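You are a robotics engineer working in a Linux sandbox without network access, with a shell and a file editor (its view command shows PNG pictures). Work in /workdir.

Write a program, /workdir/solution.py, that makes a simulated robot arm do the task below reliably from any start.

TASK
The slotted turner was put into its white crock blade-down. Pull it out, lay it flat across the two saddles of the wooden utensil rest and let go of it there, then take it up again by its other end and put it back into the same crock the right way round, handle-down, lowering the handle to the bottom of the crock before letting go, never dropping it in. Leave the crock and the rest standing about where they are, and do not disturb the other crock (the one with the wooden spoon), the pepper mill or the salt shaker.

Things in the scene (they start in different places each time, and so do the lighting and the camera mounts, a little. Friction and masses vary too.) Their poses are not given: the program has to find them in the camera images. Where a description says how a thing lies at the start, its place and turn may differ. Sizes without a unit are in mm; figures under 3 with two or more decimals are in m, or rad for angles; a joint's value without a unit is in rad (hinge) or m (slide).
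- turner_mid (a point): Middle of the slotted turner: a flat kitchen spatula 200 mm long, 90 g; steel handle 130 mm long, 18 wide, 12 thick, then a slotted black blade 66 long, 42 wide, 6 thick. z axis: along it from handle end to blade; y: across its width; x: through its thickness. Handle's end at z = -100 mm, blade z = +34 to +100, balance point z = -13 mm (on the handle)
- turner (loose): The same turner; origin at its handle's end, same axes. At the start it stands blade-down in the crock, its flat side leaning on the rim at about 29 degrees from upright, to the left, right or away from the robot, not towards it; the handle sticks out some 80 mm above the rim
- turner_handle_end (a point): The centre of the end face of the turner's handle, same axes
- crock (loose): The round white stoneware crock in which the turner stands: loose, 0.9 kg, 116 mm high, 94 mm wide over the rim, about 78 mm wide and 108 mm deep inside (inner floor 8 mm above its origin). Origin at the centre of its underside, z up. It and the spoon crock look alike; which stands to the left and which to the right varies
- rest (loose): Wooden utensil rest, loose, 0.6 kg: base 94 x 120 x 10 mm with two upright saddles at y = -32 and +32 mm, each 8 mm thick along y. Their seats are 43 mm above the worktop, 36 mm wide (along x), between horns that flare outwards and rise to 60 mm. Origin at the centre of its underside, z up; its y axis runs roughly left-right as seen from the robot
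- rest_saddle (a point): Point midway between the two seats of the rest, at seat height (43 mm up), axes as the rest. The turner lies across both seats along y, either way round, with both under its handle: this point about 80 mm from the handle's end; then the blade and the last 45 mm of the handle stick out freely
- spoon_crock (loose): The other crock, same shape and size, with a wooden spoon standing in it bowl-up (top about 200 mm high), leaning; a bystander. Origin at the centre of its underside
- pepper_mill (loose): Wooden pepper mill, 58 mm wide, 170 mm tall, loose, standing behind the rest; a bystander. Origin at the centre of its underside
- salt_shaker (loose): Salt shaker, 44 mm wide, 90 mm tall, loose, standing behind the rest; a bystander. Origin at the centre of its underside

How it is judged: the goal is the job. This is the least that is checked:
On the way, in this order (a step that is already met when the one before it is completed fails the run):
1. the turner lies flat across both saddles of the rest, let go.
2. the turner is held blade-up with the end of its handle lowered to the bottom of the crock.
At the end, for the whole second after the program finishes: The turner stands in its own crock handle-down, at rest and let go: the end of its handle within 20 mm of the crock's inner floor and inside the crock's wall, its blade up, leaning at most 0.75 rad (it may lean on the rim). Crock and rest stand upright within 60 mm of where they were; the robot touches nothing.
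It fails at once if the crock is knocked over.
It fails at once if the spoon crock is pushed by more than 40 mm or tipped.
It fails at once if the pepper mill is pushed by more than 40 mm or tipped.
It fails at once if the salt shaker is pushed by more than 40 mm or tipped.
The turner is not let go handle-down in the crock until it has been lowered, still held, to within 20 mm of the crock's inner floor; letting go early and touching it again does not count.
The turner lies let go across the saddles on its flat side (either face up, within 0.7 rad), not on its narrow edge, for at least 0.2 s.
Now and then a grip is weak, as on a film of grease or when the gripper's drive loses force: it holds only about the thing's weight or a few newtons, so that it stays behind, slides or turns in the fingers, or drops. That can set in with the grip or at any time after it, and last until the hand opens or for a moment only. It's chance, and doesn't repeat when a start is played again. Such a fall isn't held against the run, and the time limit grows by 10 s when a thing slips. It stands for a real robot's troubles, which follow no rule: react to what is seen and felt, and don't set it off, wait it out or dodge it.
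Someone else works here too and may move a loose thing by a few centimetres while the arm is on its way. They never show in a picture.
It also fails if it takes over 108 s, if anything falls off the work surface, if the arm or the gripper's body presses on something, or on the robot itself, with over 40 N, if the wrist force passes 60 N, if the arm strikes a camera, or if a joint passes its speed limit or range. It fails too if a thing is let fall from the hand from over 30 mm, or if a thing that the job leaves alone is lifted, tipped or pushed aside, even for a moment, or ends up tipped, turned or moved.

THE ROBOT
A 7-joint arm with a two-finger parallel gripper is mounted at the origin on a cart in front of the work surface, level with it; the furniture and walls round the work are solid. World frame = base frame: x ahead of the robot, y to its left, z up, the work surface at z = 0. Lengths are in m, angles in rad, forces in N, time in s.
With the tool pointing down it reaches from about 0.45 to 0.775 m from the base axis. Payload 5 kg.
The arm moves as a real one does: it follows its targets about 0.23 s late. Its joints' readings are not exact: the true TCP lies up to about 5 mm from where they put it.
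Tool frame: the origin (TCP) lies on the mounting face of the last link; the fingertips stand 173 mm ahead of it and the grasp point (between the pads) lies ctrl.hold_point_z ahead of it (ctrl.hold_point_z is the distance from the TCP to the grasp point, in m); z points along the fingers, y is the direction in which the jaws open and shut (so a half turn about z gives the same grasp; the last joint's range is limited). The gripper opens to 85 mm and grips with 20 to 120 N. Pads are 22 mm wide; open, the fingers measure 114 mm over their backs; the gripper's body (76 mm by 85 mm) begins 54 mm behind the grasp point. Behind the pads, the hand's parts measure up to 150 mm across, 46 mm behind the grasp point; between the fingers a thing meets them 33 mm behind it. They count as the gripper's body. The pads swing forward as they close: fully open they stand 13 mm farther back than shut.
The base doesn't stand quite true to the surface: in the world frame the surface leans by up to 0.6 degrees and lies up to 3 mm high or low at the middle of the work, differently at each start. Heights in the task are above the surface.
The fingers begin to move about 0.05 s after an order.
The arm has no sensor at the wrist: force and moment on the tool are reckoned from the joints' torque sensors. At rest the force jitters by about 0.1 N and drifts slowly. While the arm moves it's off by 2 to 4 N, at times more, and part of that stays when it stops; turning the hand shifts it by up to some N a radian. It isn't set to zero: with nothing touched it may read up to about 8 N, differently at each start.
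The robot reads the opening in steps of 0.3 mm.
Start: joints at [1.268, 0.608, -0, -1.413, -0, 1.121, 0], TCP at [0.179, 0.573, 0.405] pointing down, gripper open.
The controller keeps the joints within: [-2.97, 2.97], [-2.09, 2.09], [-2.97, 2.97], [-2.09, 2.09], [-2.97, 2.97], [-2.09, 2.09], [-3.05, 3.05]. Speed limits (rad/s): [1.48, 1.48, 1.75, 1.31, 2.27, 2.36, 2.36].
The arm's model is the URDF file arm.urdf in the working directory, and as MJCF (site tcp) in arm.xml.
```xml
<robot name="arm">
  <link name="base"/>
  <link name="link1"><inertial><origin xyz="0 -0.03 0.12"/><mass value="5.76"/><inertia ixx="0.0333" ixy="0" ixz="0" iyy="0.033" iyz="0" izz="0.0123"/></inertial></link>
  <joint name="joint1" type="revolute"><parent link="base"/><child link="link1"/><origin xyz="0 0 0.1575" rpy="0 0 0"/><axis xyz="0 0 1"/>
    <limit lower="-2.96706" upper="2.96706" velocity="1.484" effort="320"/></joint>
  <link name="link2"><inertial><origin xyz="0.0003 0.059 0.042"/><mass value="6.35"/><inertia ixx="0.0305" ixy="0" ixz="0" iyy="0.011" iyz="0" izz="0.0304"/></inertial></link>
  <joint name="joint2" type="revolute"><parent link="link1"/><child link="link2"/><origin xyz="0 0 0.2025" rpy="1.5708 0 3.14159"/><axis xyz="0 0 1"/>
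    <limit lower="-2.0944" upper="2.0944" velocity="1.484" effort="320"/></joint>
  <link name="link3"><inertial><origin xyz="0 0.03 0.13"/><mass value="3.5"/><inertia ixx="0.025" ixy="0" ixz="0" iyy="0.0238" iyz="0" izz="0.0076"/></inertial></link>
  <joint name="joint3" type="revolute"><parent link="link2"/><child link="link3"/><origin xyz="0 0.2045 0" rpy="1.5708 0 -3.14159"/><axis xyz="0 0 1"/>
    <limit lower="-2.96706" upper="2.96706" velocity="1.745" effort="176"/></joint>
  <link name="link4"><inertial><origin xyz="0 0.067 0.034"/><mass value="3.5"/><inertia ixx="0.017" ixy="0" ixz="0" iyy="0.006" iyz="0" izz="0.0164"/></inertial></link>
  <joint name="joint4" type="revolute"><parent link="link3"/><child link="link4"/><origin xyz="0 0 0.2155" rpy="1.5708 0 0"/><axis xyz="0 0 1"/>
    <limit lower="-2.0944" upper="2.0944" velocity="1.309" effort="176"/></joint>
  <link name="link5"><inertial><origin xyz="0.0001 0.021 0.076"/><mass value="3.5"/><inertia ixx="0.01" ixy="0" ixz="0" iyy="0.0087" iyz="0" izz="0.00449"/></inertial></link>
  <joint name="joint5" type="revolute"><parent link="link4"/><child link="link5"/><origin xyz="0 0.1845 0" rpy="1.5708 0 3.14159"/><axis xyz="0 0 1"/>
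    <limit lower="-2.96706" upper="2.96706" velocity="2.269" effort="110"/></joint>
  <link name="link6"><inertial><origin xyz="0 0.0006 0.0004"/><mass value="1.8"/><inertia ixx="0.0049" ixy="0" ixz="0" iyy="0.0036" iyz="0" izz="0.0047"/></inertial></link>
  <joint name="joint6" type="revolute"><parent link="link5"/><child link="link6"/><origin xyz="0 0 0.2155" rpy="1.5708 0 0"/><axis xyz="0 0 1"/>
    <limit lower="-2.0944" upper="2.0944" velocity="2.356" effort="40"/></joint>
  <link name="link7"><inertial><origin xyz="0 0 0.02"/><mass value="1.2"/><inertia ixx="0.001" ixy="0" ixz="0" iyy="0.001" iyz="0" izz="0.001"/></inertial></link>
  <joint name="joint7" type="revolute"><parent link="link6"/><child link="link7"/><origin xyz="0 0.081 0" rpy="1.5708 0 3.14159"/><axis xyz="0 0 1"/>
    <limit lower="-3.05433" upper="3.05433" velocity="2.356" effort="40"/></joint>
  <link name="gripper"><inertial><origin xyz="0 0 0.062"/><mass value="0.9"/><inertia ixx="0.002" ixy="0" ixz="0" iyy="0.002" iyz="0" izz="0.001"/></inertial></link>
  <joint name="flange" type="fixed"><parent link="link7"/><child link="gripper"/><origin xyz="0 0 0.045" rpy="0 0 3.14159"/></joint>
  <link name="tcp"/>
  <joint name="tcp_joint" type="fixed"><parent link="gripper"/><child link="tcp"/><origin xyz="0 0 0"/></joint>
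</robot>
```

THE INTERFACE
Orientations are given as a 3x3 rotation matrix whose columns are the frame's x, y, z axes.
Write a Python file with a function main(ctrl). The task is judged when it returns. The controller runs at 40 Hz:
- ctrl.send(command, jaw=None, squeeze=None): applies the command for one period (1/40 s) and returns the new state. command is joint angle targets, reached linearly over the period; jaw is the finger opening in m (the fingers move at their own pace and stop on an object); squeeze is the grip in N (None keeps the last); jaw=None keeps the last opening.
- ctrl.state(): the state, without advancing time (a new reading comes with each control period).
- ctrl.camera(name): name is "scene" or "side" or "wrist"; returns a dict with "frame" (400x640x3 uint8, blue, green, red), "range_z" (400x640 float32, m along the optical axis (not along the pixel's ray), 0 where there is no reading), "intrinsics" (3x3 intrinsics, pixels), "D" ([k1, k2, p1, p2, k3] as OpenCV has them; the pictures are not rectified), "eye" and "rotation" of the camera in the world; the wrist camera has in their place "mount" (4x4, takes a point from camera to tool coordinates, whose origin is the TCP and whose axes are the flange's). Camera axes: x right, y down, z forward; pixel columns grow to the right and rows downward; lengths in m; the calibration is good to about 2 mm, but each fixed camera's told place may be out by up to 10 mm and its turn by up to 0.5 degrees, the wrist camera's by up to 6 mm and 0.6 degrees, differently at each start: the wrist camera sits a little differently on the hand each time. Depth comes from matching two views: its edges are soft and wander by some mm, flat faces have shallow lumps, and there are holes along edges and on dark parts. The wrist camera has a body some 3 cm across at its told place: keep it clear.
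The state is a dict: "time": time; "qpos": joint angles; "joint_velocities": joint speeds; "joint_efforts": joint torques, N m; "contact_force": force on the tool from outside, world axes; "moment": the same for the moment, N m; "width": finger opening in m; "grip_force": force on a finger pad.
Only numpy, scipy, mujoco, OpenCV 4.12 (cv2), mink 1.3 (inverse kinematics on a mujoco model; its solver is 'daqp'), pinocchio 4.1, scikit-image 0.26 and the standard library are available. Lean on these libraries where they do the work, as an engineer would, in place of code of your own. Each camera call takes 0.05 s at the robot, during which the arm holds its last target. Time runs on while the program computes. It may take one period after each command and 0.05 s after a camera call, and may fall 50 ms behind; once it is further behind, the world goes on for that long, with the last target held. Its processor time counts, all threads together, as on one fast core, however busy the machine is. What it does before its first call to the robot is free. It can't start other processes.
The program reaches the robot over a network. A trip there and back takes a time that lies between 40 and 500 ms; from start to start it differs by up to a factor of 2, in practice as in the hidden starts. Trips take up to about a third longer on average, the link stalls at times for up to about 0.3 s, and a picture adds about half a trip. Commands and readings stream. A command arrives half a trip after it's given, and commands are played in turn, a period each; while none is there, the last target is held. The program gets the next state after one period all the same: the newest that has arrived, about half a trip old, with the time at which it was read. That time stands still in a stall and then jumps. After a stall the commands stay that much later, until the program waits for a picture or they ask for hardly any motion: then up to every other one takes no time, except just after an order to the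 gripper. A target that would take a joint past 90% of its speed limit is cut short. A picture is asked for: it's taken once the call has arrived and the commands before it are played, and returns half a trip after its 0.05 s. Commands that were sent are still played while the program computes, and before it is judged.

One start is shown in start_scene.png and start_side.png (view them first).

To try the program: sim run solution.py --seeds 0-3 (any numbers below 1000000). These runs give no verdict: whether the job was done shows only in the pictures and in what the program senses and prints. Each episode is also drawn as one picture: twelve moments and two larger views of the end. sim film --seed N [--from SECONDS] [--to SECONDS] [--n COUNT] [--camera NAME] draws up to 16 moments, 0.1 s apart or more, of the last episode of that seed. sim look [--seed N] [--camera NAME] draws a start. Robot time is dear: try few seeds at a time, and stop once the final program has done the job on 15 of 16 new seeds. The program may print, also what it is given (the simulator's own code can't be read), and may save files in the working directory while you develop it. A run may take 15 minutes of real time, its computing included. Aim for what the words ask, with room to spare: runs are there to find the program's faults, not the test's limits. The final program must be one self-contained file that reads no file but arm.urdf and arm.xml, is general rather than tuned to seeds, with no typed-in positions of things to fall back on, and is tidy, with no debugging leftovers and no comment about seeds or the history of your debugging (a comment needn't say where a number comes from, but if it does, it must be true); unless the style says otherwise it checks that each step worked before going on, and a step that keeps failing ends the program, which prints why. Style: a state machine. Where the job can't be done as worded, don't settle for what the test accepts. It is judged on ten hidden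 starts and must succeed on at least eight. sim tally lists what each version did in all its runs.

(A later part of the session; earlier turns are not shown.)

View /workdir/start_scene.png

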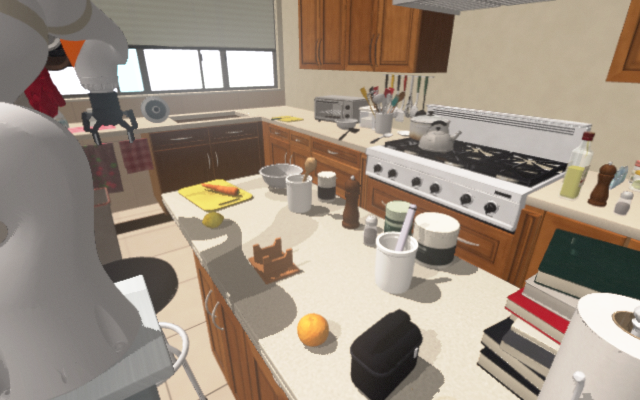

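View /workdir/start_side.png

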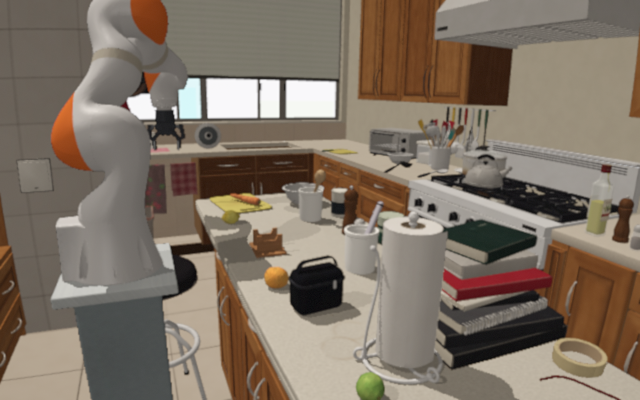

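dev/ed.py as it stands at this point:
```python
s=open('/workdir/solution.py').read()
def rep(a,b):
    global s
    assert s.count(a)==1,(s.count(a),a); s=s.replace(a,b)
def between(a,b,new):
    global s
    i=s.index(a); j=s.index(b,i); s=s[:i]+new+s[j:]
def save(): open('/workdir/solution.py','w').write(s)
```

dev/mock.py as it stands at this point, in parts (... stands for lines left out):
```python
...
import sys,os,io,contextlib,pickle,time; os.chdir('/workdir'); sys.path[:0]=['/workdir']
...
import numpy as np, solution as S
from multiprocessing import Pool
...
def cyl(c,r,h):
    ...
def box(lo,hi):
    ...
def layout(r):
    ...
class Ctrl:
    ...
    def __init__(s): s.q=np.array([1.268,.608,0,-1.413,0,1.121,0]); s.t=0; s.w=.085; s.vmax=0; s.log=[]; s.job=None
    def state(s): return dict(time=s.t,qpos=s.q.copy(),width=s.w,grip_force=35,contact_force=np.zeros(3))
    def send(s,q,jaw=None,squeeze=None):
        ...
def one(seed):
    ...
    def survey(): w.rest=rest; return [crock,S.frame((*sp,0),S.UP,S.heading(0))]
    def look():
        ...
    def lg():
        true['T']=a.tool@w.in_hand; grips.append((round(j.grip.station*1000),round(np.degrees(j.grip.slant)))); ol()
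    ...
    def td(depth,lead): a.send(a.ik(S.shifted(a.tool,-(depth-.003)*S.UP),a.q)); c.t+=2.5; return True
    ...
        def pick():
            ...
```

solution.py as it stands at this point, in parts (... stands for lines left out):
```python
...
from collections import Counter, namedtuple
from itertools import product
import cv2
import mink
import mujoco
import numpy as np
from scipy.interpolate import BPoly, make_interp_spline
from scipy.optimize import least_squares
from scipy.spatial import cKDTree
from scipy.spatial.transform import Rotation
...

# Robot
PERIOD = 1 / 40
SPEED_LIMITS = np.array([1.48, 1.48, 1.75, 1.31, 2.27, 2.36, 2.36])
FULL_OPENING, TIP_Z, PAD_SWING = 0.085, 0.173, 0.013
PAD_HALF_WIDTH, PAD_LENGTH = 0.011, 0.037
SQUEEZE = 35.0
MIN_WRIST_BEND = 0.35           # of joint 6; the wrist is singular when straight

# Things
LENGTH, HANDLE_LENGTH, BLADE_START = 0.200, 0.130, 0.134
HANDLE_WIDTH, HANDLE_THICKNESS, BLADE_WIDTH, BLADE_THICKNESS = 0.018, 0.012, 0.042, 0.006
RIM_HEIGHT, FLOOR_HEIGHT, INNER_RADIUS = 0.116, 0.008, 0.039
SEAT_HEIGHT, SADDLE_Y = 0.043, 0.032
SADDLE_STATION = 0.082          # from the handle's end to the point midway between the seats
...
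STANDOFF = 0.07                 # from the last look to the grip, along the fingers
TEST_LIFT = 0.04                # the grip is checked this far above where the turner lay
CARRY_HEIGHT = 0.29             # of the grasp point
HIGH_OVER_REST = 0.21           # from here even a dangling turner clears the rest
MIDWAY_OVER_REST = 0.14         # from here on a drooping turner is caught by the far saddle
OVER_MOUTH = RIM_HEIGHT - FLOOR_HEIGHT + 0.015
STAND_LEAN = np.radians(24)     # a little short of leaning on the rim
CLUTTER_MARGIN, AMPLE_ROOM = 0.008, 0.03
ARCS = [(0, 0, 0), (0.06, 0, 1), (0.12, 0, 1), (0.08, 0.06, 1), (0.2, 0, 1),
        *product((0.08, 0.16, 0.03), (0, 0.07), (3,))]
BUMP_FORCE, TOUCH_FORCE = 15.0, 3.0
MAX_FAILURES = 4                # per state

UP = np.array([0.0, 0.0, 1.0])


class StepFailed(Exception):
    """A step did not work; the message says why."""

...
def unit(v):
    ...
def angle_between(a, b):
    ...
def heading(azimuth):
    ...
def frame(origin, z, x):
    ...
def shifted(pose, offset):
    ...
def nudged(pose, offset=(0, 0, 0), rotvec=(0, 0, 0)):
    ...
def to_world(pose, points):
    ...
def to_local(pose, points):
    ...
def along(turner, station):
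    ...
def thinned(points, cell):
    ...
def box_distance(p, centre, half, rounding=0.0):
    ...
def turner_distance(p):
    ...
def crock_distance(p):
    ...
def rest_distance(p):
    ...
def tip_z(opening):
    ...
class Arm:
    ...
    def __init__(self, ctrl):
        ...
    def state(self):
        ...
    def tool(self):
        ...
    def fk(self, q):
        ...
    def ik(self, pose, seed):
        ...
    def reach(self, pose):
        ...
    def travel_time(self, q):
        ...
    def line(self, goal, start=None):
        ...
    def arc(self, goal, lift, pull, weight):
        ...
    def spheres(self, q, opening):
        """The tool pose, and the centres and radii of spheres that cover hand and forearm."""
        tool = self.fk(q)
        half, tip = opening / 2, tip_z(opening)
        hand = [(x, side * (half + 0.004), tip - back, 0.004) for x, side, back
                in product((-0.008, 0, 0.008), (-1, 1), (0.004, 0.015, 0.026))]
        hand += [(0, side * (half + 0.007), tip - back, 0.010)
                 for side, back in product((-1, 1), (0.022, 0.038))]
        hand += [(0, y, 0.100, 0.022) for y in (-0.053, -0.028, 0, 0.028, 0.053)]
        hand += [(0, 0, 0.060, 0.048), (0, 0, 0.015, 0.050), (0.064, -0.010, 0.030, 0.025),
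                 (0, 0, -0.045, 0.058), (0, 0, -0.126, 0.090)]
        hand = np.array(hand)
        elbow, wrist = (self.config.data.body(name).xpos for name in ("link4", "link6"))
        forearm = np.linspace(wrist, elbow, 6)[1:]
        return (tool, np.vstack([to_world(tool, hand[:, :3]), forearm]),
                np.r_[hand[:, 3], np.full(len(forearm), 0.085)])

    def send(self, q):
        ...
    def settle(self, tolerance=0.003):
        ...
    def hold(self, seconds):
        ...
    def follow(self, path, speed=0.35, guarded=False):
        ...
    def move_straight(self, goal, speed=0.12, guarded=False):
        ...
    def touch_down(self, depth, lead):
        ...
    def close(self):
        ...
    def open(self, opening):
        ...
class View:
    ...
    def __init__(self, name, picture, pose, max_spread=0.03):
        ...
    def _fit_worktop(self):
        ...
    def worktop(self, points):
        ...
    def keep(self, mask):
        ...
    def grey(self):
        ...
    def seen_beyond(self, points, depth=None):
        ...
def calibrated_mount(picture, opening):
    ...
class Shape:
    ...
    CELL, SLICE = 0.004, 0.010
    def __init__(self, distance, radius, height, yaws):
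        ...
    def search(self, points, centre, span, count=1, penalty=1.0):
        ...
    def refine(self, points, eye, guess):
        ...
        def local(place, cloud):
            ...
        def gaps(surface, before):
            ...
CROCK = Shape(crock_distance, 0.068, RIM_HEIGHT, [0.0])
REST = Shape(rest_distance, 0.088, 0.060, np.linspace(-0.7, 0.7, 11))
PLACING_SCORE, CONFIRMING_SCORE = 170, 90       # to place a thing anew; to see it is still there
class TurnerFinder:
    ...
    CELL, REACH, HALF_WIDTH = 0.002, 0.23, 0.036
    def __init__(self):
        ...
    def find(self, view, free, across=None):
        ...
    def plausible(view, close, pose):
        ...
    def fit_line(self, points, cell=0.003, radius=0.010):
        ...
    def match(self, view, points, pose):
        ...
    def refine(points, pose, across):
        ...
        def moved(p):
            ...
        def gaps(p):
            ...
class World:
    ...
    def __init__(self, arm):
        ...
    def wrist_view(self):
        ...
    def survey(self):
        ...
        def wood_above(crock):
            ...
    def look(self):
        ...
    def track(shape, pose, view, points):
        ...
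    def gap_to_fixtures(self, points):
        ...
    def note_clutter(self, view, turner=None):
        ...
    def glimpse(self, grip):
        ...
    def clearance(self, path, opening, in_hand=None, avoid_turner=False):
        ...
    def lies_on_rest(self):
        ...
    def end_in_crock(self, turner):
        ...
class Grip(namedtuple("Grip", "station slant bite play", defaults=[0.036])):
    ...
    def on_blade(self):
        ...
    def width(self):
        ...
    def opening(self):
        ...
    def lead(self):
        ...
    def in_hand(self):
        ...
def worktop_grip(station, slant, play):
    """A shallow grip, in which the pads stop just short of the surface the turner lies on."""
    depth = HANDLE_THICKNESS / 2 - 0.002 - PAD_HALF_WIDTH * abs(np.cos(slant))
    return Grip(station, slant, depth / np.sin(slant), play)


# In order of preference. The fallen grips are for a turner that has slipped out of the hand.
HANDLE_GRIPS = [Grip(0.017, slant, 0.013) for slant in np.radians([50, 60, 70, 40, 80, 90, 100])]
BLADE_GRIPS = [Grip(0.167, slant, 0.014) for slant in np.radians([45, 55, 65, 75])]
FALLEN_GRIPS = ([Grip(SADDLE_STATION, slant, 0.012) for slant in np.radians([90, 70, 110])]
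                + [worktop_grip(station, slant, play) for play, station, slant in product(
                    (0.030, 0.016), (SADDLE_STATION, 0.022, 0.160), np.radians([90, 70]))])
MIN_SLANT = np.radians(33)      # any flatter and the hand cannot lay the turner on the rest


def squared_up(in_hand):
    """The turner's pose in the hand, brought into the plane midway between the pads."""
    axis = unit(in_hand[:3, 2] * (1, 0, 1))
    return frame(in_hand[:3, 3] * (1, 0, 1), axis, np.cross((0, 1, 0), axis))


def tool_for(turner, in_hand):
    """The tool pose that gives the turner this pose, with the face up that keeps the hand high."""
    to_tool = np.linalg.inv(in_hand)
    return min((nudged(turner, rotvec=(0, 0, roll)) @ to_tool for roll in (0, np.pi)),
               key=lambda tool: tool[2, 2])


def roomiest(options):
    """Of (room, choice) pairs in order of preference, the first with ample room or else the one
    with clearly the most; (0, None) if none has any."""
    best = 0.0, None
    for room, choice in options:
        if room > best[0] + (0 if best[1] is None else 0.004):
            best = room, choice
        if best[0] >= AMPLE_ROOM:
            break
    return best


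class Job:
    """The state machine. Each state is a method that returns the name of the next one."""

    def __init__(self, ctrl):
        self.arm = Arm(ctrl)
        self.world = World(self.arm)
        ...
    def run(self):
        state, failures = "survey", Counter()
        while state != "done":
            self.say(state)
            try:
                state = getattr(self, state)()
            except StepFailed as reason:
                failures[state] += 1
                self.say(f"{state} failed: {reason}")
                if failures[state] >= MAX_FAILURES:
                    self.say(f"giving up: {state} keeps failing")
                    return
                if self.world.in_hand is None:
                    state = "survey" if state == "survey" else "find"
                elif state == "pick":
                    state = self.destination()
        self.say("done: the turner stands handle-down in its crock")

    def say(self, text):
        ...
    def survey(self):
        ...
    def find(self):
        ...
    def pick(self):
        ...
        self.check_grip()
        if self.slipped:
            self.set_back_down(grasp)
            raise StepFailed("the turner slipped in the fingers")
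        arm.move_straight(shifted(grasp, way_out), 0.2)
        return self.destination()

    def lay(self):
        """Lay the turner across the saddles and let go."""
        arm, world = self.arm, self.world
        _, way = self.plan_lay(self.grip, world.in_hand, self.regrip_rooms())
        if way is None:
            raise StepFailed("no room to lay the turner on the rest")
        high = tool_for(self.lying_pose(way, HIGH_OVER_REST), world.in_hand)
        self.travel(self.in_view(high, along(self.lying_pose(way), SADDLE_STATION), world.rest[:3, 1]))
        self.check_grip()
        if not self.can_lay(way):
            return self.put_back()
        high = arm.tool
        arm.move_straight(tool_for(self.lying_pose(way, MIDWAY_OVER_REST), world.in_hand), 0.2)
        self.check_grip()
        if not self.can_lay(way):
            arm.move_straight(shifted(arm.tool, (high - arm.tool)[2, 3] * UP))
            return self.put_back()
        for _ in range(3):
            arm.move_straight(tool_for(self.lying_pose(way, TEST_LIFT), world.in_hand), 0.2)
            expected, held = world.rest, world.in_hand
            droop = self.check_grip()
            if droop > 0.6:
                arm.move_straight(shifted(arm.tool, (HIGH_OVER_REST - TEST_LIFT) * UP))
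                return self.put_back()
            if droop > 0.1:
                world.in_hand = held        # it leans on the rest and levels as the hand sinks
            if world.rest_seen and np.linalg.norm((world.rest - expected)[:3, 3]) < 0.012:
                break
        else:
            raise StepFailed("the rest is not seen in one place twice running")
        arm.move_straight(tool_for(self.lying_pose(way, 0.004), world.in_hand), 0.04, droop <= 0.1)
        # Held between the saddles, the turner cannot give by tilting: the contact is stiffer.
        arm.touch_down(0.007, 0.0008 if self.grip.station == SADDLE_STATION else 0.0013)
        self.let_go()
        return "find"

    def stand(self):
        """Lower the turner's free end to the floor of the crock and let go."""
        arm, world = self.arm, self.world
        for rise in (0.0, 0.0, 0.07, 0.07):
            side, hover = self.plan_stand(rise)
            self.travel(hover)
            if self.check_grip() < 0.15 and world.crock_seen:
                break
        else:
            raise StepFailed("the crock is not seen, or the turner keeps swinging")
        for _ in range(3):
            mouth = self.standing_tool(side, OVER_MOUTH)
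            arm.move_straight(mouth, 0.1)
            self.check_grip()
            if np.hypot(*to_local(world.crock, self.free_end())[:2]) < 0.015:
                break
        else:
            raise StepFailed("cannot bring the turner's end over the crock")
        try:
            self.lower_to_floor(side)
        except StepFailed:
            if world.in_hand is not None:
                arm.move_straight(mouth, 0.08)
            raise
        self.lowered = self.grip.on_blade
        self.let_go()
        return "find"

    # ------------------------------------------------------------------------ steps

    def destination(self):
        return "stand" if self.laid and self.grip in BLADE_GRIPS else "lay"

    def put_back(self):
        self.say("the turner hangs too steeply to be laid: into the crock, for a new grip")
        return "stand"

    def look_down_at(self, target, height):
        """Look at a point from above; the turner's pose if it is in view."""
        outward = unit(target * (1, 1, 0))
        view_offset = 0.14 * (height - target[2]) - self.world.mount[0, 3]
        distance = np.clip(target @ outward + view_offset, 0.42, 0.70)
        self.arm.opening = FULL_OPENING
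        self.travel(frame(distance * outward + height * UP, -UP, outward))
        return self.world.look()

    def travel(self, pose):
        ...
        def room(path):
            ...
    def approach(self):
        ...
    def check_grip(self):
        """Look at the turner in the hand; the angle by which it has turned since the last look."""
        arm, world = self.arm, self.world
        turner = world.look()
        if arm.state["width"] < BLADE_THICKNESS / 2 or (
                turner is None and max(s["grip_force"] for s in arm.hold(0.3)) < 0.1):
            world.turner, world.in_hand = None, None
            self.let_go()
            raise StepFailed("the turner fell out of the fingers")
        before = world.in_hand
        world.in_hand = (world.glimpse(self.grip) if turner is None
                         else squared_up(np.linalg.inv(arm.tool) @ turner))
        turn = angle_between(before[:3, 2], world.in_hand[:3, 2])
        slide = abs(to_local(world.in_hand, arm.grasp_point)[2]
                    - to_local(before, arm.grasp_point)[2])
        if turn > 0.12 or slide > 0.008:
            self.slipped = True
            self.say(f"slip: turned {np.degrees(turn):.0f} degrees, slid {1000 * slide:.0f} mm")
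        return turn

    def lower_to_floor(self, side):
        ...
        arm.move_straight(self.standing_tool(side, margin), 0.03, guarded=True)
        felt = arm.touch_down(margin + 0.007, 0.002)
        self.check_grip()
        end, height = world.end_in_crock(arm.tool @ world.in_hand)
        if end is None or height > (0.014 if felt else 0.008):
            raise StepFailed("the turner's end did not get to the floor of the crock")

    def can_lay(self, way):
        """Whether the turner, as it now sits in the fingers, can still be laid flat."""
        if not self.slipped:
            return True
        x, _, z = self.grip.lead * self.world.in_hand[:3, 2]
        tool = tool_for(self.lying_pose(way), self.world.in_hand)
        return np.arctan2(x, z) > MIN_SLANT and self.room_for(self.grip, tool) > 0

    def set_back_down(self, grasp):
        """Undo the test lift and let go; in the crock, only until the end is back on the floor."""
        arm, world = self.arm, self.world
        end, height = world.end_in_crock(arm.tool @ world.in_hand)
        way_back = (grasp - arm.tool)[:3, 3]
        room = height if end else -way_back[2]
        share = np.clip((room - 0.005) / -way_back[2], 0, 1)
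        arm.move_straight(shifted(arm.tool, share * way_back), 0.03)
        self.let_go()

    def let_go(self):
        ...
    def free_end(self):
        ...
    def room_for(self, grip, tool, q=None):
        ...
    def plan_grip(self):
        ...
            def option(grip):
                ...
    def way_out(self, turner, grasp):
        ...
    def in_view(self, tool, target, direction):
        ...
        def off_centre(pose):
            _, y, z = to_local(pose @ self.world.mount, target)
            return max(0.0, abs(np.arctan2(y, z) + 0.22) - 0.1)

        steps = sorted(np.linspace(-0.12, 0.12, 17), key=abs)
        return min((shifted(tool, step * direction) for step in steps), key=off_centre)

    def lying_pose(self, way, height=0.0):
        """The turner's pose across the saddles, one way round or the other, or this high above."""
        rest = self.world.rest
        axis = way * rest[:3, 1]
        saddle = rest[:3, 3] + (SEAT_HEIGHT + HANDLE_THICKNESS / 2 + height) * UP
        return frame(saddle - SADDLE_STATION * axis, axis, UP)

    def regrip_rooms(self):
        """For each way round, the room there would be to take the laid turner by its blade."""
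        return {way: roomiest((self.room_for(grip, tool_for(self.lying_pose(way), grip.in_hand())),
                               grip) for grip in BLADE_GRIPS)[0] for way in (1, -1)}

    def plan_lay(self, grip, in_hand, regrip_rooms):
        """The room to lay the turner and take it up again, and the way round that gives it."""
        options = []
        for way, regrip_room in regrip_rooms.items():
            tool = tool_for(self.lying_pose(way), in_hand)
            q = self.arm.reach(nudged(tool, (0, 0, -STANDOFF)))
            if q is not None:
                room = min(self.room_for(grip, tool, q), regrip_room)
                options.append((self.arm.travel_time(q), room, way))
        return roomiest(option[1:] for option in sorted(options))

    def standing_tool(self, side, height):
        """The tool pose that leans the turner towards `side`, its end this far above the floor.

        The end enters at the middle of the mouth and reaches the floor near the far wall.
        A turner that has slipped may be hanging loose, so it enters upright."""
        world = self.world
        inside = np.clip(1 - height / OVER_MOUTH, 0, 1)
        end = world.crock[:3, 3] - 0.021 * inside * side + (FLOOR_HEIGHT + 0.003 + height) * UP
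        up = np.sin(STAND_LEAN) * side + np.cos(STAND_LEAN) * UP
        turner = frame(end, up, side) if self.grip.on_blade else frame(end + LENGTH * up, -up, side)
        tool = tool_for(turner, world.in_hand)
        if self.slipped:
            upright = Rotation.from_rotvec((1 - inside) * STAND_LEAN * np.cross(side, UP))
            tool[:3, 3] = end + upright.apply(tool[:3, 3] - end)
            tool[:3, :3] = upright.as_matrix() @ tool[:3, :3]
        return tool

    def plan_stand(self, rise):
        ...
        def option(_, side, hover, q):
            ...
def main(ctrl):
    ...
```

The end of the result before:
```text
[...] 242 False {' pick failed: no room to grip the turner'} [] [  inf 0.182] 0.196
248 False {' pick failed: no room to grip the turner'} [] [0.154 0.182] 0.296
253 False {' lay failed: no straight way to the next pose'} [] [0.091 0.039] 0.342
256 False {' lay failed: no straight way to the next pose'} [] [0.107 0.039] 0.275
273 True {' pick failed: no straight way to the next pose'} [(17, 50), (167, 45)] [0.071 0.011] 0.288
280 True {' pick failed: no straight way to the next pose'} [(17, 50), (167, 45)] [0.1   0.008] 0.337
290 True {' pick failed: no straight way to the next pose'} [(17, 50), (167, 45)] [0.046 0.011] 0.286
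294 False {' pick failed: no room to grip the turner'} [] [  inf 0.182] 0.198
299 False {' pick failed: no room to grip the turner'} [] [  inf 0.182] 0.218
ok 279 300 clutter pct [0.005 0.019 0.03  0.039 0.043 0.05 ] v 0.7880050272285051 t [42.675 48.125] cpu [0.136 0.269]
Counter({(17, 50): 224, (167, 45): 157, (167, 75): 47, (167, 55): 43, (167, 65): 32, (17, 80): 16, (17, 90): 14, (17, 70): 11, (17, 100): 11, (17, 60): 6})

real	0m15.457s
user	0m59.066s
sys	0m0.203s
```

```bash
cd /workdir; cat > dev/m1.py <<'E'
import sys; sys.path.insert(0,'/workdir/dev')
import mock; from mock import *
mock.DROP=len(sys.argv)>2
om=S.Arm.move_straight
def ms(self,goal,*a,**k):
    try: return om(self,goal,*a,**k)
    except S.StepFailed as e:
        if not seen and 'straight' in str(e): print('   from',self.q,'tool',self.tool[:3,3],'goal',goal[:3,3],'ik',self.ik(goal,self.q),'reach',self.reach(goal),file=sys.stderr); seen.append(1)
        raise
S.Arm.move_straight=ms
op=S.Job.plan_grip
def pg(self):
    try: return op(self)
    except S.StepFailed:
        if not seen:
            seen.append(1); w=self.world; print('   turner',w.turner[:3,3],w.turner[:3,2],'rest',w.rest[:2,3],w.rest[:2,1],'regrip',self.regrip_rooms(),file=sys.stderr)
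            for g in S.HANDLE_GRIPS[:5] if not mock.DROP else S.FALLEN_GRIPS[3:9]:
                T=S.tool_for(w.turner,g.in_hand()); q=self.arm.reach(S.nudged(T,(0,0,-.07)))
                print('     ',round(np.degrees(g.slant)),'%.3f'%self.room_for(g,T),q,[round(self.room_for(g,S.tool_for(self.lying_pose(x),g.in_hand())),3).__float__() for x in (1,-1)],file=sys.stderr)
        raise
S.Job.plan_grip=pg
for s in eval(sys.argv[1]):
    seen=[]; print(s,file=sys.stderr); x=one(s); print('  ',x[1],x[2][:2],file=sys.stderr)
E
python dev/m1.py "2,51,148,195,14,58,71,115,24,30,87,160,173,182,248,299"
```

```text
2
   from [ 0.608  0.848 -0.    -2.053 -1.152  0.86   2.828] tool [0.372 0.152 0.16 ] goal [0.372 0.152 0.2  ] ik None reach None
   False [' pick failed: no straight way to the next pose', ' stand failed: no free way to the next pose']
51
   from [-0.565  0.847  0.    -2.055  1.196  0.849 -2.825] tool [ 0.381 -0.138  0.16 ] goal [ 0.381 -0.138  0.2  ] ik None reach None
   False [' pick failed: no straight way to the next pose', ' stand failed: no free way to the next pose']
148
   from [-0.542  0.753 -0.    -2.048  0.997  0.933 -2.733] tool [ 0.382 -0.13   0.2  ] goal [ 0.382 -0.13   0.399] ik [-0.542  0.308 -0.    -2.01   0.794  1.24  -2.308] reach [-0.542  0.308  0.    -2.01   0.794  1.24  -2.308]
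   True [' pick failed: no straight way to the next pose']
195
   from [-0.539  0.752 -0.    -2.053  0.982  0.937 -2.742] tool [ 0.379 -0.128  0.2  ] goal [ 0.379 -0.128  0.399] ik [-0.539  0.305 -0.    -2.014  0.784  1.25  -2.321] reach [-0.539  0.305  0.    -2.014  0.784  1.25  -2.321]
   True [' pick failed: no straight way to the next pose']
14
   from [ 0.905  0.396 -0.    -1.914 -0.629  1.28   2.399] tool [0.314 0.285 0.381] goal [0.361 0.175 0.311] ik None reach None
   False [' lay failed: no straight way to the next pose', ' lay failed: no straight way to the next pose']
58
   from [-0.724  0.375  0.    -1.947  0.684  1.221 -2.339] tool [ 0.36  -0.219  0.381] goal [ 0.399 -0.105  0.311] ik None reach None
   False [' lay failed: no straight way to the next pose', ' lay failed: no straight way to the next pose']
71
   from [ 0.868  0.433 -0.    -1.98  -0.814  1.295  2.457] tool [0.328 0.251 0.362] goal [0.38  0.143 0.292] ik None reach None
   False [' lay failed: no straight way to the next pose', ' lay failed: no straight way to the next pose']
115
   from [-0.598  0.469  0.    -2.058  0.846  0.994 -2.404] tool [ 0.378 -0.162  0.311] goal [ 0.378 -0.162  0.211] ik [-0.598  0.706  0.    -2.056  0.989  0.85  -2.64 ] reach [-0.598  0.706  0.    -2.056  0.989  0.85  -2.64 ]
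   False [' lay failed: no straight way to the next pose', ' lay failed: no straight way to the next pose']
24
   turner [ 0.655 -0.298  0.185] [-0.482  0.079 -0.873] rest [0.454 0.053] [0.371 0.929] regrip {1: 0.0, -1: 0.0}
      50 0.040 [-0.487  0.62   0.    -1.472  0.174  0.711  2.704] [-1.0, -0.027]
      60 0.040 [-0.52   0.551  0.    -1.67   0.428  0.447  2.441] [-1.0, -0.013]
      70 -1.000 [-0.556  0.524  0.    -1.838  1.179  0.275  1.671] [-1.0, 0.002]
      40 0.040 [-0.457  0.726  0.    -1.242  0.065  0.994  2.816] [0.04, -0.042]
      80 -1.000 [-0.593  0.545  0.    -1.972 -1.014 -0.391 -2.446] [-1.0, 0.017]
   False [' pick failed: no room to grip the turner', ' pick failed: no room to grip the turner']
30
   turner [0.655 0.227 0.185] [-0.479 -0.096 -0.873] rest [ 0.472 -0.029] [-0.463  0.886] regrip {1: 0.0, -1: 0.0}
      50 0.040 [ 0.365  0.557 -0.    -1.578 -0.097  0.65  -2.908] [-0.041, -1.0]
      60 -1.000 [ 0.384  0.488 -0.    -1.775 -0.27   0.361 -2.728] [-0.024, -1.0]
      70 -1.000 [ 0.404  0.462 -0.    -1.944 -1.325  0.138 -1.663] [-0.006, -1.0]
      40 0.040 [ 0.349  0.661  0.    -1.355 -0.035  0.94  -2.973] [-0.053, 0.04]
      80 -1.000 None [0.01, 0.04]
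   False [' pick failed: no room to grip the turner', ' pick failed: no room to grip the turner']
87
   turner [ 0.595 -0.333  0.185] [ 0.256  0.416 -0.873] rest [0.448 0.038] [0.47  0.883] regrip {1: 0.0, -1: 0.0}
      50 0.040 [-0.317  0.873 -0.    -1.023 -0.361  1.349 -1.237] [-1.0, -0.035]
      60 0.040 [-0.241  0.938 -0.    -0.971 -0.514  1.433 -1.135] [-1.0, -0.018]
      70 0.040 [-0.176  1.022 -0.    -0.907 -0.653  1.531 -1.059] [-1.0, -0.001]
      40 0.040 [-0.402  0.828 -0.    -1.06  -0.194  1.287 -1.362] [-1.0, -0.049]
      80 0.040 [-0.122  1.121 -0.    -0.828 -0.783  1.637 -1.009] [-1.0, 0.016]
   False [' pick failed: no room to grip the turner', ' pick failed: no room to grip the turner']
160
   turner [ 0.539 -0.141  0.185] [ 0.304 -0.382 -0.873] rest [ 0.429 -0.026] [-0.446  0.895] regrip {1: 0.0, -1: 0.04}
      50 0.040 [-0.377  0.795  0.    -1.165  0.178  1.501  0.48 ] [0.04, -1.0]
      60 0.040 [-0.415  0.946  0.    -0.957  0.242  1.72   0.46 ] [0.04, -1.0]
      70 0.040 [-0.446  1.118  0.    -0.717  0.312  1.949  0.471] [0.04, -1.0]
      40 0.040 [-0.329  0.661  0.    -1.355  0.105  1.286  0.532] [-1.0, -1.0]
      80 -1.000 None [0.04, -1.0]
   False [' pick failed: no room to grip the turner', ' pick failed: no room to grip the turner']
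173
   turner [ 0.669 -0.246  0.185] [-0.466  0.147 -0.873] rest [0.428 0.001] [-0.455  0.89 ] regrip {1: 0.0, -1: 0.04}
      50 0.040 [-0.32   0.596 -0.063 -1.514  0.092  0.672  3.019] [0.04, -1.0]
      60 -1.000 [-0.37   0.523  0.    -1.718  0.093  0.366  2.999] [0.04, -1.0]
      70 -1.000 [-0.377  0.492  0.    -1.893  0.797  0.065  2.291] [0.04, -1.0]
      40 0.040 [-0.281  0.708 -0.128 -1.279  0.116  0.973  3.019] [0.04, -1.0]
      80 -1.000 [-0.384  0.512  0.    -2.035 -0.211 -0.297 -2.99 ] [0.04, -1.0]
   False [' pick failed: no room to grip the turner', ' pick failed: no room to grip the turner']
182
   turner [0.633 0.263 0.185] [-0.202 -0.444 -0.873] rest [ 0.423 -0.059] [-0.412  0.911] regrip {1: 0.0, -1: np.float64(0.033187521249258695)}
      50 0.040 [ 0.239  0.626  0.    -1.462  0.377  0.859  2.016] [0.015, -1.0]
      60 0.040 [ 0.16   0.595  0.    -1.596  0.673  0.753  1.703] [0.032, -1.0]
      70 0.040 [ 0.082  0.6    0.    -1.703  1.02   0.734  1.326] [0.04, -1.0]
      40 0.040 [ 0.313  0.691  0.    -1.303  0.162  1.026  2.235] [0.008, -1.0]
      80 0.040 [ 0.008  0.643  0.    -1.78   1.333  0.808  0.971] [0.04, -1.0]
   False [' pick failed: no room to grip the turner', ' pick failed: no room to grip the turner']
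248
   turner [ 0.589 -0.167  0.185] [ 0.205 -0.443 -0.873] rest [0.426 0.052] [0.463 0.886] regrip {1: np.float64(0.030729941493010927), -1: 0.0}
      50 0.040 [-0.422  0.89   0.    -0.991  0.235  1.541  0.675] [-1.0, 0.021]
      60 0.040 [-0.471  1.04   0.    -0.776  0.328  1.754  0.656] [-1.0, 0.04]
      70 0.040 [-0.51   1.227  0.    -0.501  0.432  1.987  0.686] [-1.0, 0.04]
      40 0.040 [-0.363  0.763  0.    -1.177  0.135  1.339  0.735] [-1.0, -0.031]
      80 -1.000 None [-1.0, 0.04]
   False [' pick failed: no room to grip the turner', ' pick failed: no room to grip the turner']
299
   turner [0.705 0.273 0.185] [-0.436 -0.22  -0.873] rest [ 0.508 -0.014] [-0.387  0.922] regrip {1: 0.04, -1: 0.0}
      50 0.040 [ 0.349  0.686 -0.    -1.358  0.062  0.738  2.985] [-0.044, 0.04]
      60 0.040 [ 0.338  0.606  0.    -1.577  0.159  0.43   2.886] [-0.04, 0.04]
      70 -1.000 [ 0.325  0.568  0.    -1.76   0.716  0.141  2.322] [-0.022, 0.04]
      40 0.040 [ 0.365  0.807 -0.011 -1.097  0.033  1.05   3.019] [-0.035, 0.04]
      80 -1.000 [ 0.312  0.579  0.    -1.906 -0.497 -0.253 -2.756] [0.0, 0.04]
   False [' pick failed: no room to grip the turner', ' pick failed: no room to grip the turner']
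```

```bash
cd /workdir; python - <<'E'
import sys; sys.path.insert(0,'dev')
from ed import *
between("def tool_for(turner","def roomiest",'''def tool_for(turner, in_hand):
    """The tool pose that gives the turner this pose, with the face up that keeps the hand high.

    Where the wrist would come too near the base, the hand is canted about the turner's axis."""
    to_tool = np.linalg.inv(in_hand)

    def rolled(roll):
        return nudged(turner, rotvec=(0, 0, roll)) @ to_tool

    def wrist_radius(tool):
        wrists = to_world(tool, np.outer([WRIST_Z, WRIST_Z - STANDOFF], UP))
        return min(np.hypot(*wrists[:, :2].T).min(), MIN_WRIST_RADIUS)

    face = min((0, np.pi), key=lambda roll: rolled(roll)[2, 2])
    if wrist_radius(rolled(face)) == MIN_WRIST_RADIUS:
        return rolled(face)
    return max((rolled(face + cant) for cant in CANTS), key=wrist_radius)


''')
rep("MIN_WRIST_BEND = 0.35","WRIST_Z = -0.126                # the wrist's centre, in the tool frame\nMIN_WRIST_RADIUS = 0.433        # from the base axis; any nearer and the elbow folds to its limit\nMIN_WRIST_BEND = 0.35")
rep("(0, 0, -0.126, 0.090)","(0, 0, WRIST_Z, 0.090)")
rep("MIN_SLANT = ","CANTS = sorted(np.radians(np.arange(-20, 21, 2)), key=abs)\nMIN_SLANT = ")
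between("        return {way: roomiest(","    def plan_lay",'''        def option(way, grip):
            tool = tool_for(self.lying_pose(way), grip.in_hand())
            # The thin blade is best gripped square, so a canted hand counts as less room.
            return self.room_for(grip, tool) * (1 - 2.5 * abs(tool[2, 1])), grip

        return {way: roomiest(option(way, grip) for grip in BLADE_GRIPS)[0] for way in (1, -1)}

''')
save()
E
time python dev/mock.py 0 600
```

```text
Still running in the background as job /tmp/bash_jobs.1000/e47de39152bf (pid 1931).
```

```bash
cd /workdir; kill -- -$(cat /tmp/bash_jobs.1000/e47de39152bf/pid); python - <<'E'
import sys; sys.path.insert(0,'dev')
from ed import *
rep('''        state, failures = "survey", Counter()
        while state != "done":
            self.say(state)
''','''        state, visits = "survey", Counter()
        while state != "done":
            visits[state] += 1
            if visits[state] > MAX_VISITS[state]:
                self.say(f"giving up: {state} has been tried {MAX_VISITS[state]} times")
                return
            self.say(state)
''')
between("                failures[state] += 1","                if self.world.in_hand is None:",'''                self.say(f"{state} failed: {reason}")
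''')
rep("MAX_FAILURES = 4                # per state\n",'MAX_VISITS = {"survey": 3, "find": 10, "pick": 8, "lay": 5, "stand": 5}\n')
save()
E
time timeout 300 python dev/mock.py 0 600
```

```text
20 True set() [(17, 50), (167, 75)] [0.01  0.011] 0.250
24 False {' pick failed: no room to grip the turner'} [] [0.139 0.182] 0.190
30 False {' pick failed: no room to grip the turner'} [] [  inf 0.183] 0.188
80 True set() [(17, 50), (167, 45)] [0.005 0.011] 0.217
232 True set() [(17, 70), (167, 45)] [0.01  0.012] 0.250
242 False {' pick failed: no room to grip the turner'} [] [  inf 0.182] 0.196
294 False {' pick failed: no room to grip the turner'} [] [  inf 0.182] 0.198
299 False {' pick failed: no room to grip the turner'} [] [  inf 0.182] 0.218
367 True set() [(17, 50), (167, 75)] [0.012 0.011] 0.197
423 False {' pick failed: no room to grip the turner'} [] [  inf 0.183] 0.221
510 False {' pick failed: no room to grip the turner'} [] [  inf 0.182] 0.202
523 False set() [(17, 50), (17, 50), (17, 50), (17, 50), (17, 50)] [0.08  0.011] 0.211
529 True set() [(17, 50), (167, 75)] [0.011 0.011] 0.209
544 False {' pick failed: no room to grip the turner'} [] [0.142 0.182] 0.203
588 False {' pick failed: no room to grip the turner'} [] [  inf 0.182] 0.223
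ok 590 600 clutter pct [0.005 0.02  0.029 0.038 0.042 0.049] v 0.7880050272285051 t [42.85 86.4 ] cpu [0.163 1.03 ]
Counter({(17, 50): 492, (167, 45): 309, (167, 75): 101, (167, 65): 91, (167, 55): 89, (17, 80): 39, (17, 90): 26, (17, 70): 24, (17, 60): 8, (17, 100): 6})

real	0m37.517s
user	2m24.135s
sys	0m0.301s
```

```bash
cd /workdir; sed -i 's/S.HANDLE_GRIPS\[:5\]/S.HANDLE_GRIPS/' dev/m1.py; timeout 200 python dev/m1.py "24,30,242,294,299,423,510,544,588"; cat > dev/m2.py <<'E'
import sys; sys.path.insert(0,'/workdir/dev')
import mock; from mock import *
op=S.Job.plan_grip
def pg(self):
    w=self.world
    if self.laid and not seen:
        seen.append(1); print(w.rest[:2,3],w.rest[:2,1],w.turner[:3],self.regrip_rooms(),file=sys.stderr)
        for g in S.BLADE_GRIPS:
            T=S.tool_for(w.turner,g.in_hand()); print(self.room_for(g,T),T[2,1],self.arm.reach(S.nudged(T,(0,0,-.07))),file=sys.stderr)
    return op(self)
S.Job.plan_grip=pg
seen=[]; one(523)
E
timeout 100 python dev/m2.py
```

```text
24
   turner [ 0.655 -0.298  0.185] [-0.482  0.079 -0.873] rest [0.454 0.053] [0.371 0.929] regrip {1: 0.0, -1: np.float64(0.026082689903993428)}
      50 0.040 [-0.487  0.62   0.    -1.472  0.174  0.711  2.704] [0.04, -0.027]
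      60 0.040 [-0.52   0.551  0.    -1.67   0.428  0.447  2.441] [0.04, -0.013]
      70 -1.000 [-0.556  0.524  0.    -1.838  1.179  0.275  1.671] [0.04, 0.002]
      40 0.040 [-0.457  0.726  0.    -1.242  0.065  0.994  2.816] [0.04, -0.042]
      80 -1.000 [-0.593  0.545  0.    -1.972 -1.014 -0.391 -2.446] [0.04, 0.017]
      90 -1.000 [-0.701  0.644  0.    -2.01  -0.95  -0.718 -2.632] [0.04, 0.032]
      100 -1.000 [-0.775  0.778  0.    -2.009 -0.924 -1.009 -2.755] [0.04, 0.04]
   False [' pick failed: no room to grip the turner', ' pick failed: no room to grip the turner']
30
   turner [0.655 0.227 0.185] [-0.479 -0.096 -0.873] rest [ 0.472 -0.029] [-0.463  0.886] regrip {1: np.float64(0.03302435262558747), -1: 0.0}
      50 0.040 [ 0.365  0.557 -0.    -1.578 -0.097  0.65  -2.908] [-0.041, 0.04]
      60 -1.000 [ 0.384  0.488 -0.    -1.775 -0.27   0.361 -2.728] [-0.024, 0.04]
      70 -1.000 [ 0.404  0.462 -0.    -1.944 -1.325  0.138 -1.663] [-0.006, 0.04]
      40 0.040 [ 0.349  0.661  0.    -1.355 -0.035  0.94  -2.973] [-0.053, 0.04]
      80 -1.000 [ 0.56   0.526 -0.    -2.019  1.156 -0.488  2.314] [0.01, 0.04]
      90 -1.000 [ 0.686  0.654 -0.    -2.026  1.119 -0.826  2.502] [0.027, 0.04]
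      100 -1.000 [ 0.731  0.784 -0.    -2.047  1.    -1.083  2.692] [0.04, 0.04]
   False [' pick failed: no room to grip the turner', ' pick failed: no room to grip the turner']
242
   turner [0.71  0.179 0.185] [-0.471  0.13  -0.873] rest [ 0.495 -0.04 ] [0.043 0.999] regrip {1: np.float64(0.03999999999999999), -1: 0.0}
      50 0.040 [ 0.355  0.678 -0.    -1.373 -0.289  0.814 -2.347] [-0.028, 0.04]
      60 0.040 [ 0.411  0.62  -0.    -1.552 -0.588  0.62  -2.036] [-0.034, 0.04]
      70 0.040 [ 0.471  0.602 -0.    -1.699 -1.068  0.527 -1.532] [-0.029, 0.04]
      40 0.040 [ 0.302  0.773 -0.    -1.158 -0.117  1.054 -2.52 ] [-0.025, 0.04]
      80 0.040 [ 0.529  0.627 -0.    -1.813 -1.579  0.588 -0.985] [-0.013, 0.04]
      90 -1.000 [ 1.341  1.056 -1.06  -1.888  1.027 -0.083 -3.019] [0.007, 0.04]
      100 -1.000 [ 1.344  1.124 -0.956 -1.921  1.122 -0.358 -3.019] [0.025, 0.04]
   False [' pick failed: no room to grip the turner', ' pick failed: no room to grip the turner']
294
   turner [0.662 0.216 0.185] [-0.472 -0.124 -0.873] rest [ 0.501 -0.066] [-0.304  0.953] regrip {1: np.float64(0.03999999999999999), -1: 0.0}
      50 0.040 [ 0.564  0.583 -0.334 -1.571  0.264  0.663  3.019] [-0.016, 0.04]
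      60 -1.000 [ 0.336  0.492 -0.    -1.77  -0.118  0.347 -2.963] [-0.026, 0.04]
      70 -1.000 [ 0.345  0.464 -0.    -1.942 -1.14   0.063 -1.937] [-0.028, 0.04]
      40 0.040 [ 0.258  0.67   0.101 -1.344 -0.094  0.945 -3.019] [-0.023, 0.04]
      80 -1.000 [ 0.545  0.536 -0.    -2.011  1.158 -0.502  2.28 ] [-0.012, 0.04]
      90 -1.000 [ 0.645  0.652 -0.    -2.045  1.036 -0.816  2.522] [0.01, 0.04]
      100 -1.000 None [0.027, 0.04]
   False [' pick failed: no room to grip the turner', ' pick failed: no room to grip the turner']
299
   turner [0.705 0.273 0.185] [-0.436 -0.22  -0.873] rest [ 0.508 -0.014] [-0.387  0.922] regrip {1: np.float64(0.03999999999999999), -1: 0.0}
      50 0.040 [ 0.349  0.686 -0.    -1.358  0.062  0.738  2.985] [-0.044, 0.04]
      60 0.040 [ 0.338  0.606  0.    -1.577  0.159  0.43   2.886] [-0.04, 0.04]
      70 -1.000 [ 0.325  0.568  0.    -1.76   0.716  0.141  2.322] [-0.022, 0.04]
      40 0.040 [ 0.365  0.807 -0.011 -1.097  0.033  1.05   3.019] [-0.035, 0.04]
      80 -1.000 [ 0.312  0.579  0.    -1.906 -0.497 -0.253 -2.756] [0.0, 0.04]
      90 -1.000 [ 0.3    0.642  0.    -2.01  -0.267 -0.582 -2.999] [0.024, 0.04]
      100 -1.000 [ 0.153  0.778  0.    -2.009 -0.592 -0.938 -2.845] [0.04, 0.04]
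   False [' pick failed: no room to grip the turner', ' pick failed: no room to grip the turner']
423
   turner [0.649 0.288 0.185] [-0.488 -0.001 -0.873] rest [ 0.49  -0.028] [-0.066  0.998] regrip {1: np.float64(0.03999999999999999), -1: 0.0}
      50 0.040 [ 0.511  0.618 -0.    -1.477 -0.258  0.744 -2.468] [-0.037, 0.04]
      60 0.040 [ 0.561  0.558 -0.    -1.66  -0.569  0.529 -2.142] [-0.028, 0.04]
      70 0.040 [ 0.615  0.538 -0.    -1.813 -1.163  0.422 -1.523] [-0.007, 0.04]
      40 0.040 [ 0.466  0.714 -0.    -1.263 -0.1    0.998 -2.63 ] [-0.03, 0.04]
      80 -1.000 [ 1.355  0.783 -0.907 -1.933  0.704 -0.033 -3.019] [0.015, 0.04]
      90 -1.000 [ 1.361  0.833 -0.814 -2.014  0.783 -0.338 -3.019] [0.038, 0.04]
      100 -1.000 [ 1.488  1.04  -0.872 -2.001  1.022 -0.471 -3.019] [0.04, 0.04]
   False [' pick failed: no room to grip the turner', ' pick failed: no room to grip the turner']
510
   turner [0.665 0.175 0.185] [-0.488 -0.025 -0.873] rest [ 0.483 -0.007] [0.185 0.983] regrip {1: np.float64(0.03999999999999999), -1: np.float64(0.009011899054651083)}
      50 0.040 [ 0.307  0.55  -0.    -1.589 -0.148  0.655 -2.784] [-0.007, -1.0]
      60 -1.000 [ 0.335  0.484 -0.    -1.782 -0.394  0.383 -2.528] [0.006, 0.04]
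      70 -1.000 [ 0.366  0.461 -0.    -1.947 -1.347  0.209 -1.558] [0.02, 0.04]
      40 0.040 [ 0.282  0.652 -0.    -1.371 -0.053  0.936 -2.883] [-0.021, -1.0]
      80 -1.000 [ 0.501  0.524 -0.    -2.019  1.22  -0.508  2.307] [0.032, 0.04]
      90 -1.000 [ 0.629  0.655 -0.    -2.016  1.186 -0.838  2.492] [0.04, 0.04]
      100 -1.000 [ 0.695  0.797 -0.    -2.004  1.128 -1.1    2.643] [0.04, 0.04]
   False [' pick failed: no room to grip the turner', ' pick failed: no room to grip the turner']
544
   turner [ 0.594 -0.197  0.185] [ 0.204 -0.444 -0.873] rest [0.507 0.045] [0.052 0.999] regrip {1: 0.0, -1: np.float64(0.03999999999999999)}
      50 0.040 [-0.456  0.938  0.    -0.901  0.226  1.588  0.656] [0.04, -0.038]
      60 0.040 [-0.502  1.105  0.    -0.65   0.32   1.82   0.649] [0.04, -0.029]
      70 -1.000 None [0.04, -0.01]
      40 0.040 [-0.4    0.802  0.    -1.107  0.129  1.374  0.706] [0.04, -0.031]
      80 -1.000 None [0.04, 0.013]
      90 -1.000 None [0.04, 0.036]
      100 -1.000 None [0.04, 0.04]
   False [' pick failed: no room to grip the turner', ' pick failed: no room to grip the turner']
588
   turner [0.657 0.23  0.185] [-0.471 -0.127 -0.873] rest [ 0.439 -0.052] [-0.296  0.955] regrip {1: np.float64(0.02954715367323465), -1: 0.0}
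      50 0.040 [ 0.355  0.561  0.    -1.572 -0.054  0.648 -3.013] [-0.048, 0.04]
      60 -1.000 [ 0.365  0.491 -0.    -1.771 -0.152  0.348 -2.911] [-0.033, 0.04]
      70 -1.000 [ 0.376  0.463 -0.    -1.943 -1.218  0.078 -1.84 ] [-0.009, 0.04]
      40 0.040 [ 0.607  0.702 -0.424 -1.346  0.32   0.969  3.019] [-0.043, 0.04]
      80 -1.000 [ 0.553  0.528 -0.    -2.022  1.108 -0.478  2.32 ] [0.016, 0.04]
      90 -1.000 [ 0.677  0.655 -0.    -2.036  1.07  -0.823  2.508] [0.04, 0.04]
      100 -1.000 None [0.04, 0.04]
   False [' pick failed: no room to grip the turner', ' pick failed: no room to grip the turner']
[0.421 0.069] [0.417 0.909] [[ 0.311  0.854  0.417  0.387]
 [-0.143 -0.392  0.909 -0.006]
 [ 0.94  -0.342  0.     0.049]] {1: np.float64(0.016913885963724715), -1: np.float64(0.012436264418300072)}
-0.042431610046225914 0.3420200790783232 [ 0.486  1.205 -0.    -0.967 -0.246  1.78   2.394]
-0.029319451537209593 0.3420200790783232 [ 0.429  1.082 -0.    -1.119 -0.163  1.615  2.37 ]
-0.015661857671048142 0.3420200790783232 [ 0.364  0.972 -0.    -1.264 -0.075  1.453  2.317]
-0.0012072385035144031 0.3420200790783232 [ 0.292  0.875  0.    -1.4    0.025  1.298  2.234]
```

```bash
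cd /workdir; python - <<'E'
import sys; sys.path.insert(0,'dev')
from ed import *
between("    def lying_pose(self","    def standing_tool",'''    def lying_pose(self, lay, height=0.0):
        """The turner's pose across the saddles, or this high above them."""
        rest = self.world.rest
        axis = lay.way * rest[:3, 1]
        saddle = rest[:3, 3] + (SEAT_HEIGHT + HANDLE_THICKNESS / 2 + height) * UP
        return nudged(frame(saddle - SADDLE_STATION * axis, axis, UP), rotvec=(0, 0, lay.cant))

    def lying_tool(self, lay, height=0.0):
        return tool_for(self.lying_pose(lay, height), self.world.in_hand)

    def regrip_rooms(self):
        """For each way round, the room there would be to take the laid turner by its blade."""
        def option(way, grip):
            tool = tool_for(self.lying_pose(Lay(way, 0)), grip.in_hand())
            # The thin blade is best gripped square, so a canted hand counts as less room.
            return self.room_for(grip, tool) * (1 - 2.5 * abs(tool[2, 1])), grip

        return {way: roomiest(option(way, grip) for grip in BLADE_GRIPS)[0] for way in (1, -1)}

    def plan_lay(self, grip, in_hand, regrip_rooms):
        """The room to lay the turner and take it up again, and the lay that gives it."""
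        def option(lay):
            room = self.room_for(grip, tool_for(self.lying_pose(lay), in_hand))
            return min(room, regrip_rooms[lay.way]), lay

        def travel_time(way):
            q = self.arm.reach(tool_for(self.lying_pose(Lay(way, 0), MIDWAY_OVER_REST), in_hand))
            return np.inf if q is None else self.arm.travel_time(q)

        ways = sorted(regrip_rooms, key=travel_time)
        return roomiest(option(Lay(way, cant)) for cant, way in product(LAY_CANTS, ways))

''')
between("    def lay(self):","    def stand(self):",'''    def lay(self):
        """Lay the turner across the saddles and let go, checking the grip on the way down."""
        arm, world = self.arm, self.world
        _, lay = self.plan_lay(self.grip, world.in_hand, self.regrip_rooms())
        if lay is None:
            raise StepFailed("no room to lay the turner on the rest")
        high = self.in_view(self.lying_tool(lay, HIGH_OVER_REST),
                            world.rest[:3, 3] + SEAT_HEIGHT * UP, world.rest[:3, 1])
        self.travel(high)
        self.check_grip()
        if not self.can_lay(lay):
            return self.put_back(high)
        arm.move_straight(self.lying_tool(lay, MIDWAY_OVER_REST), 0.2)
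        self.check_grip()
        if not self.can_lay(lay):
            return self.put_back(high)
        for _ in range(3):
            arm.move_straight(self.lying_tool(lay, TEST_LIFT), 0.15)
            expected, held = world.rest, world.in_hand
            droop = self.check_grip()
            if droop > 0.6:
                return self.put_back(high)
            if droop > SLIP_ANGLE:
                world.in_hand = held        # it leans on the rest and levels as the hand sinks
            if world.rest_seen and np.linalg.norm((world.rest - expected)[:3, 3]) < 0.012:
                break
        else:
            raise StepFailed("the rest is not seen in one place twice running")
        low_edge = HANDLE_WIDTH / 2 * abs(arm.tool[2, 1])
        arm.move_straight(self.lying_tool(lay, 0.004 + low_edge), 0.04, droop <= SLIP_ANGLE)
        # Held between the saddles, the turner cannot give by tilting: the contact is stiffer.
        arm.touch_down(0.007 + low_edge, 0.0008 if self.grip.station == SADDLE_STATION else 0.0013)
        self.let_go()
        return "find"

''')
between("    def put_back(self):","    def look_down_at",'''    def put_back(self, high):
        """Rise to the height of the given tool pose, to take the turner back for a new grip."""
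        self.say("the turner hangs too steeply to be laid: back into the crock with it")
        self.arm.move_straight(shifted(self.arm.tool, (high - self.arm.tool)[2, 3] * UP))
        return "stand"

''')
between("    def can_lay(self","    def set_back_down",'''    def can_lay(self, lay):
        """Whether the turner, as it now sits in the fingers, can still be laid flat."""
        if not self.slipped:
            return True
        x, _, z = self.grip.lead * self.world.in_hand[:3, 2]
        return np.arctan2(x, z) > MIN_SLANT and self.room_for(self.grip, self.lying_tool(lay)) > 0

''')
rep("if turn > 0.12 or slide > 0.008:","if turn > SLIP_ANGLE or slide > SLIP_DISTANCE:")
rep("BUMP_FORCE, TOUCH","SLIP_ANGLE, SLIP_DISTANCE = 0.12, 0.008\nBUMP_FORCE, TOUCH")
rep("def squared_up(",'''# Which way along the rest's y axis the blade points, and the turner's roll as it is let go.
Lay = namedtuple("Lay", "way cant")
LAY_CANTS = np.radians([0, 10, -10, 20, -20])


def squared_up(''')
save()
m=open('dev/mock.py').read()
m=m.replace("true['T']=a.tool@w.in_hand; ","X=a.tool@w.in_hand; true['T']=S.frame(X[:3,3],X[:3,2],S.UP); ")
open('dev/mock.py','w').write(m)
m=open('dev/m1.py').read().replace("self.lying_pose(x)","self.lying_pose(S.Lay(x,0))"); open('dev/m1.py','w').write(m)
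E
timeout 300 python dev/mock.py 0 600;  timeout 300 python dev/mock.py 0 200 drop | cut -c1-200
```

```text
30 False {' pick failed: no room to grip the turner'} [] [  inf 0.183] 0.188
242 True set() [(17, 80), (167, 45)] [0.009 0.014] 0.196
294 True set() [(17, 50), (167, 45)] [-0.004  0.011] 0.198
299 False {' pick failed: no room to grip the turner'} [] [  inf 0.182] 0.218
529 True set() [(17, 50), (167, 75)] [0.011 0.011] 0.209
544 False {' pick failed: no room to grip the turner'} [] [0.142 0.182] 0.203
588 False {' pick failed: no room to grip the turner'} [] [  inf 0.182] 0.223
ok 596 600 clutter pct [-0.004  0.023  0.032  0.038  0.042  0.048] v 1.02810281779145 t [43.2 48.7] cpu [0.162 1.202]
Counter({(17, 50): 507, (167, 45): 320, (167, 55): 100, (167, 75): 93, (167, 65): 83, (17, 70): 26, (17, 60): 26, (17, 80): 25, (17, 90): 9, (17, 100): 3})
29 False {' pick failed: no room to grip the turner'} [array([0.333, 0.215])] [0.064 0.039] 0.264
30 False {' pick failed: no room to grip the turner'} [] [  inf 0.183] 0.188
42 False {' pick failed: no room to grip the turner'} [(17, 50), array([0.646, 0.142])] [0.039 0.011] 0.266
46 False {' pick failed: no room to grip the turner'} [(17, 50), array([0.381, 0.016])] [0.042 0.011] 0.324
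66 False {' pick failed: no room to grip the turner'} [(17, 50), array([ 0.606, -0.053])] [0.058 0.009] 0.242
112 False {' pick failed: no room to grip the turner'} [(17, 60), array([0.667, 0.267])] [0.039 0.012] 0.280
135 False {' pick failed: no room to grip the turner'} [array([0.553, 0.055])] [0.138 0.042] 0.195
146 False {' pick failed: no room to grip the turner'} [array([ 0.337, -0.212])] [  inf 0.039] 0.204
157 False {' pick failed: no room to grip the turner'} [(17, 50), array([0.345, 0.207])] [0.056 0.011] 0.228
163 False {' pick failed: no room to grip the turner'} [array([ 0.586, -0.108])] [0.108 0.039] 0.309
185 True set() [(17, 50), array([ 0.389, -0.134]), (160, 90), (167, 75)] [0.012 0.002] 0.218
ok 190 200 clutter pct [0.012 0.019 0.024 0.03  0.041 0.047] v 0.8058739930669068 t [54.437 76.15 ] cpu [0.28  1.069]
Counter({(167, 45): 124, (82, 90): 93, (17, 50): 89, (160, 90): 38, (167, 55): 31, (22, 90): 28, (167, 65): 18, (167, 75): 17, (82, 70): 15, (22, 70): 11, (17, 80): 6, (160, 70): 5, (17, 70): 4, (17,
```

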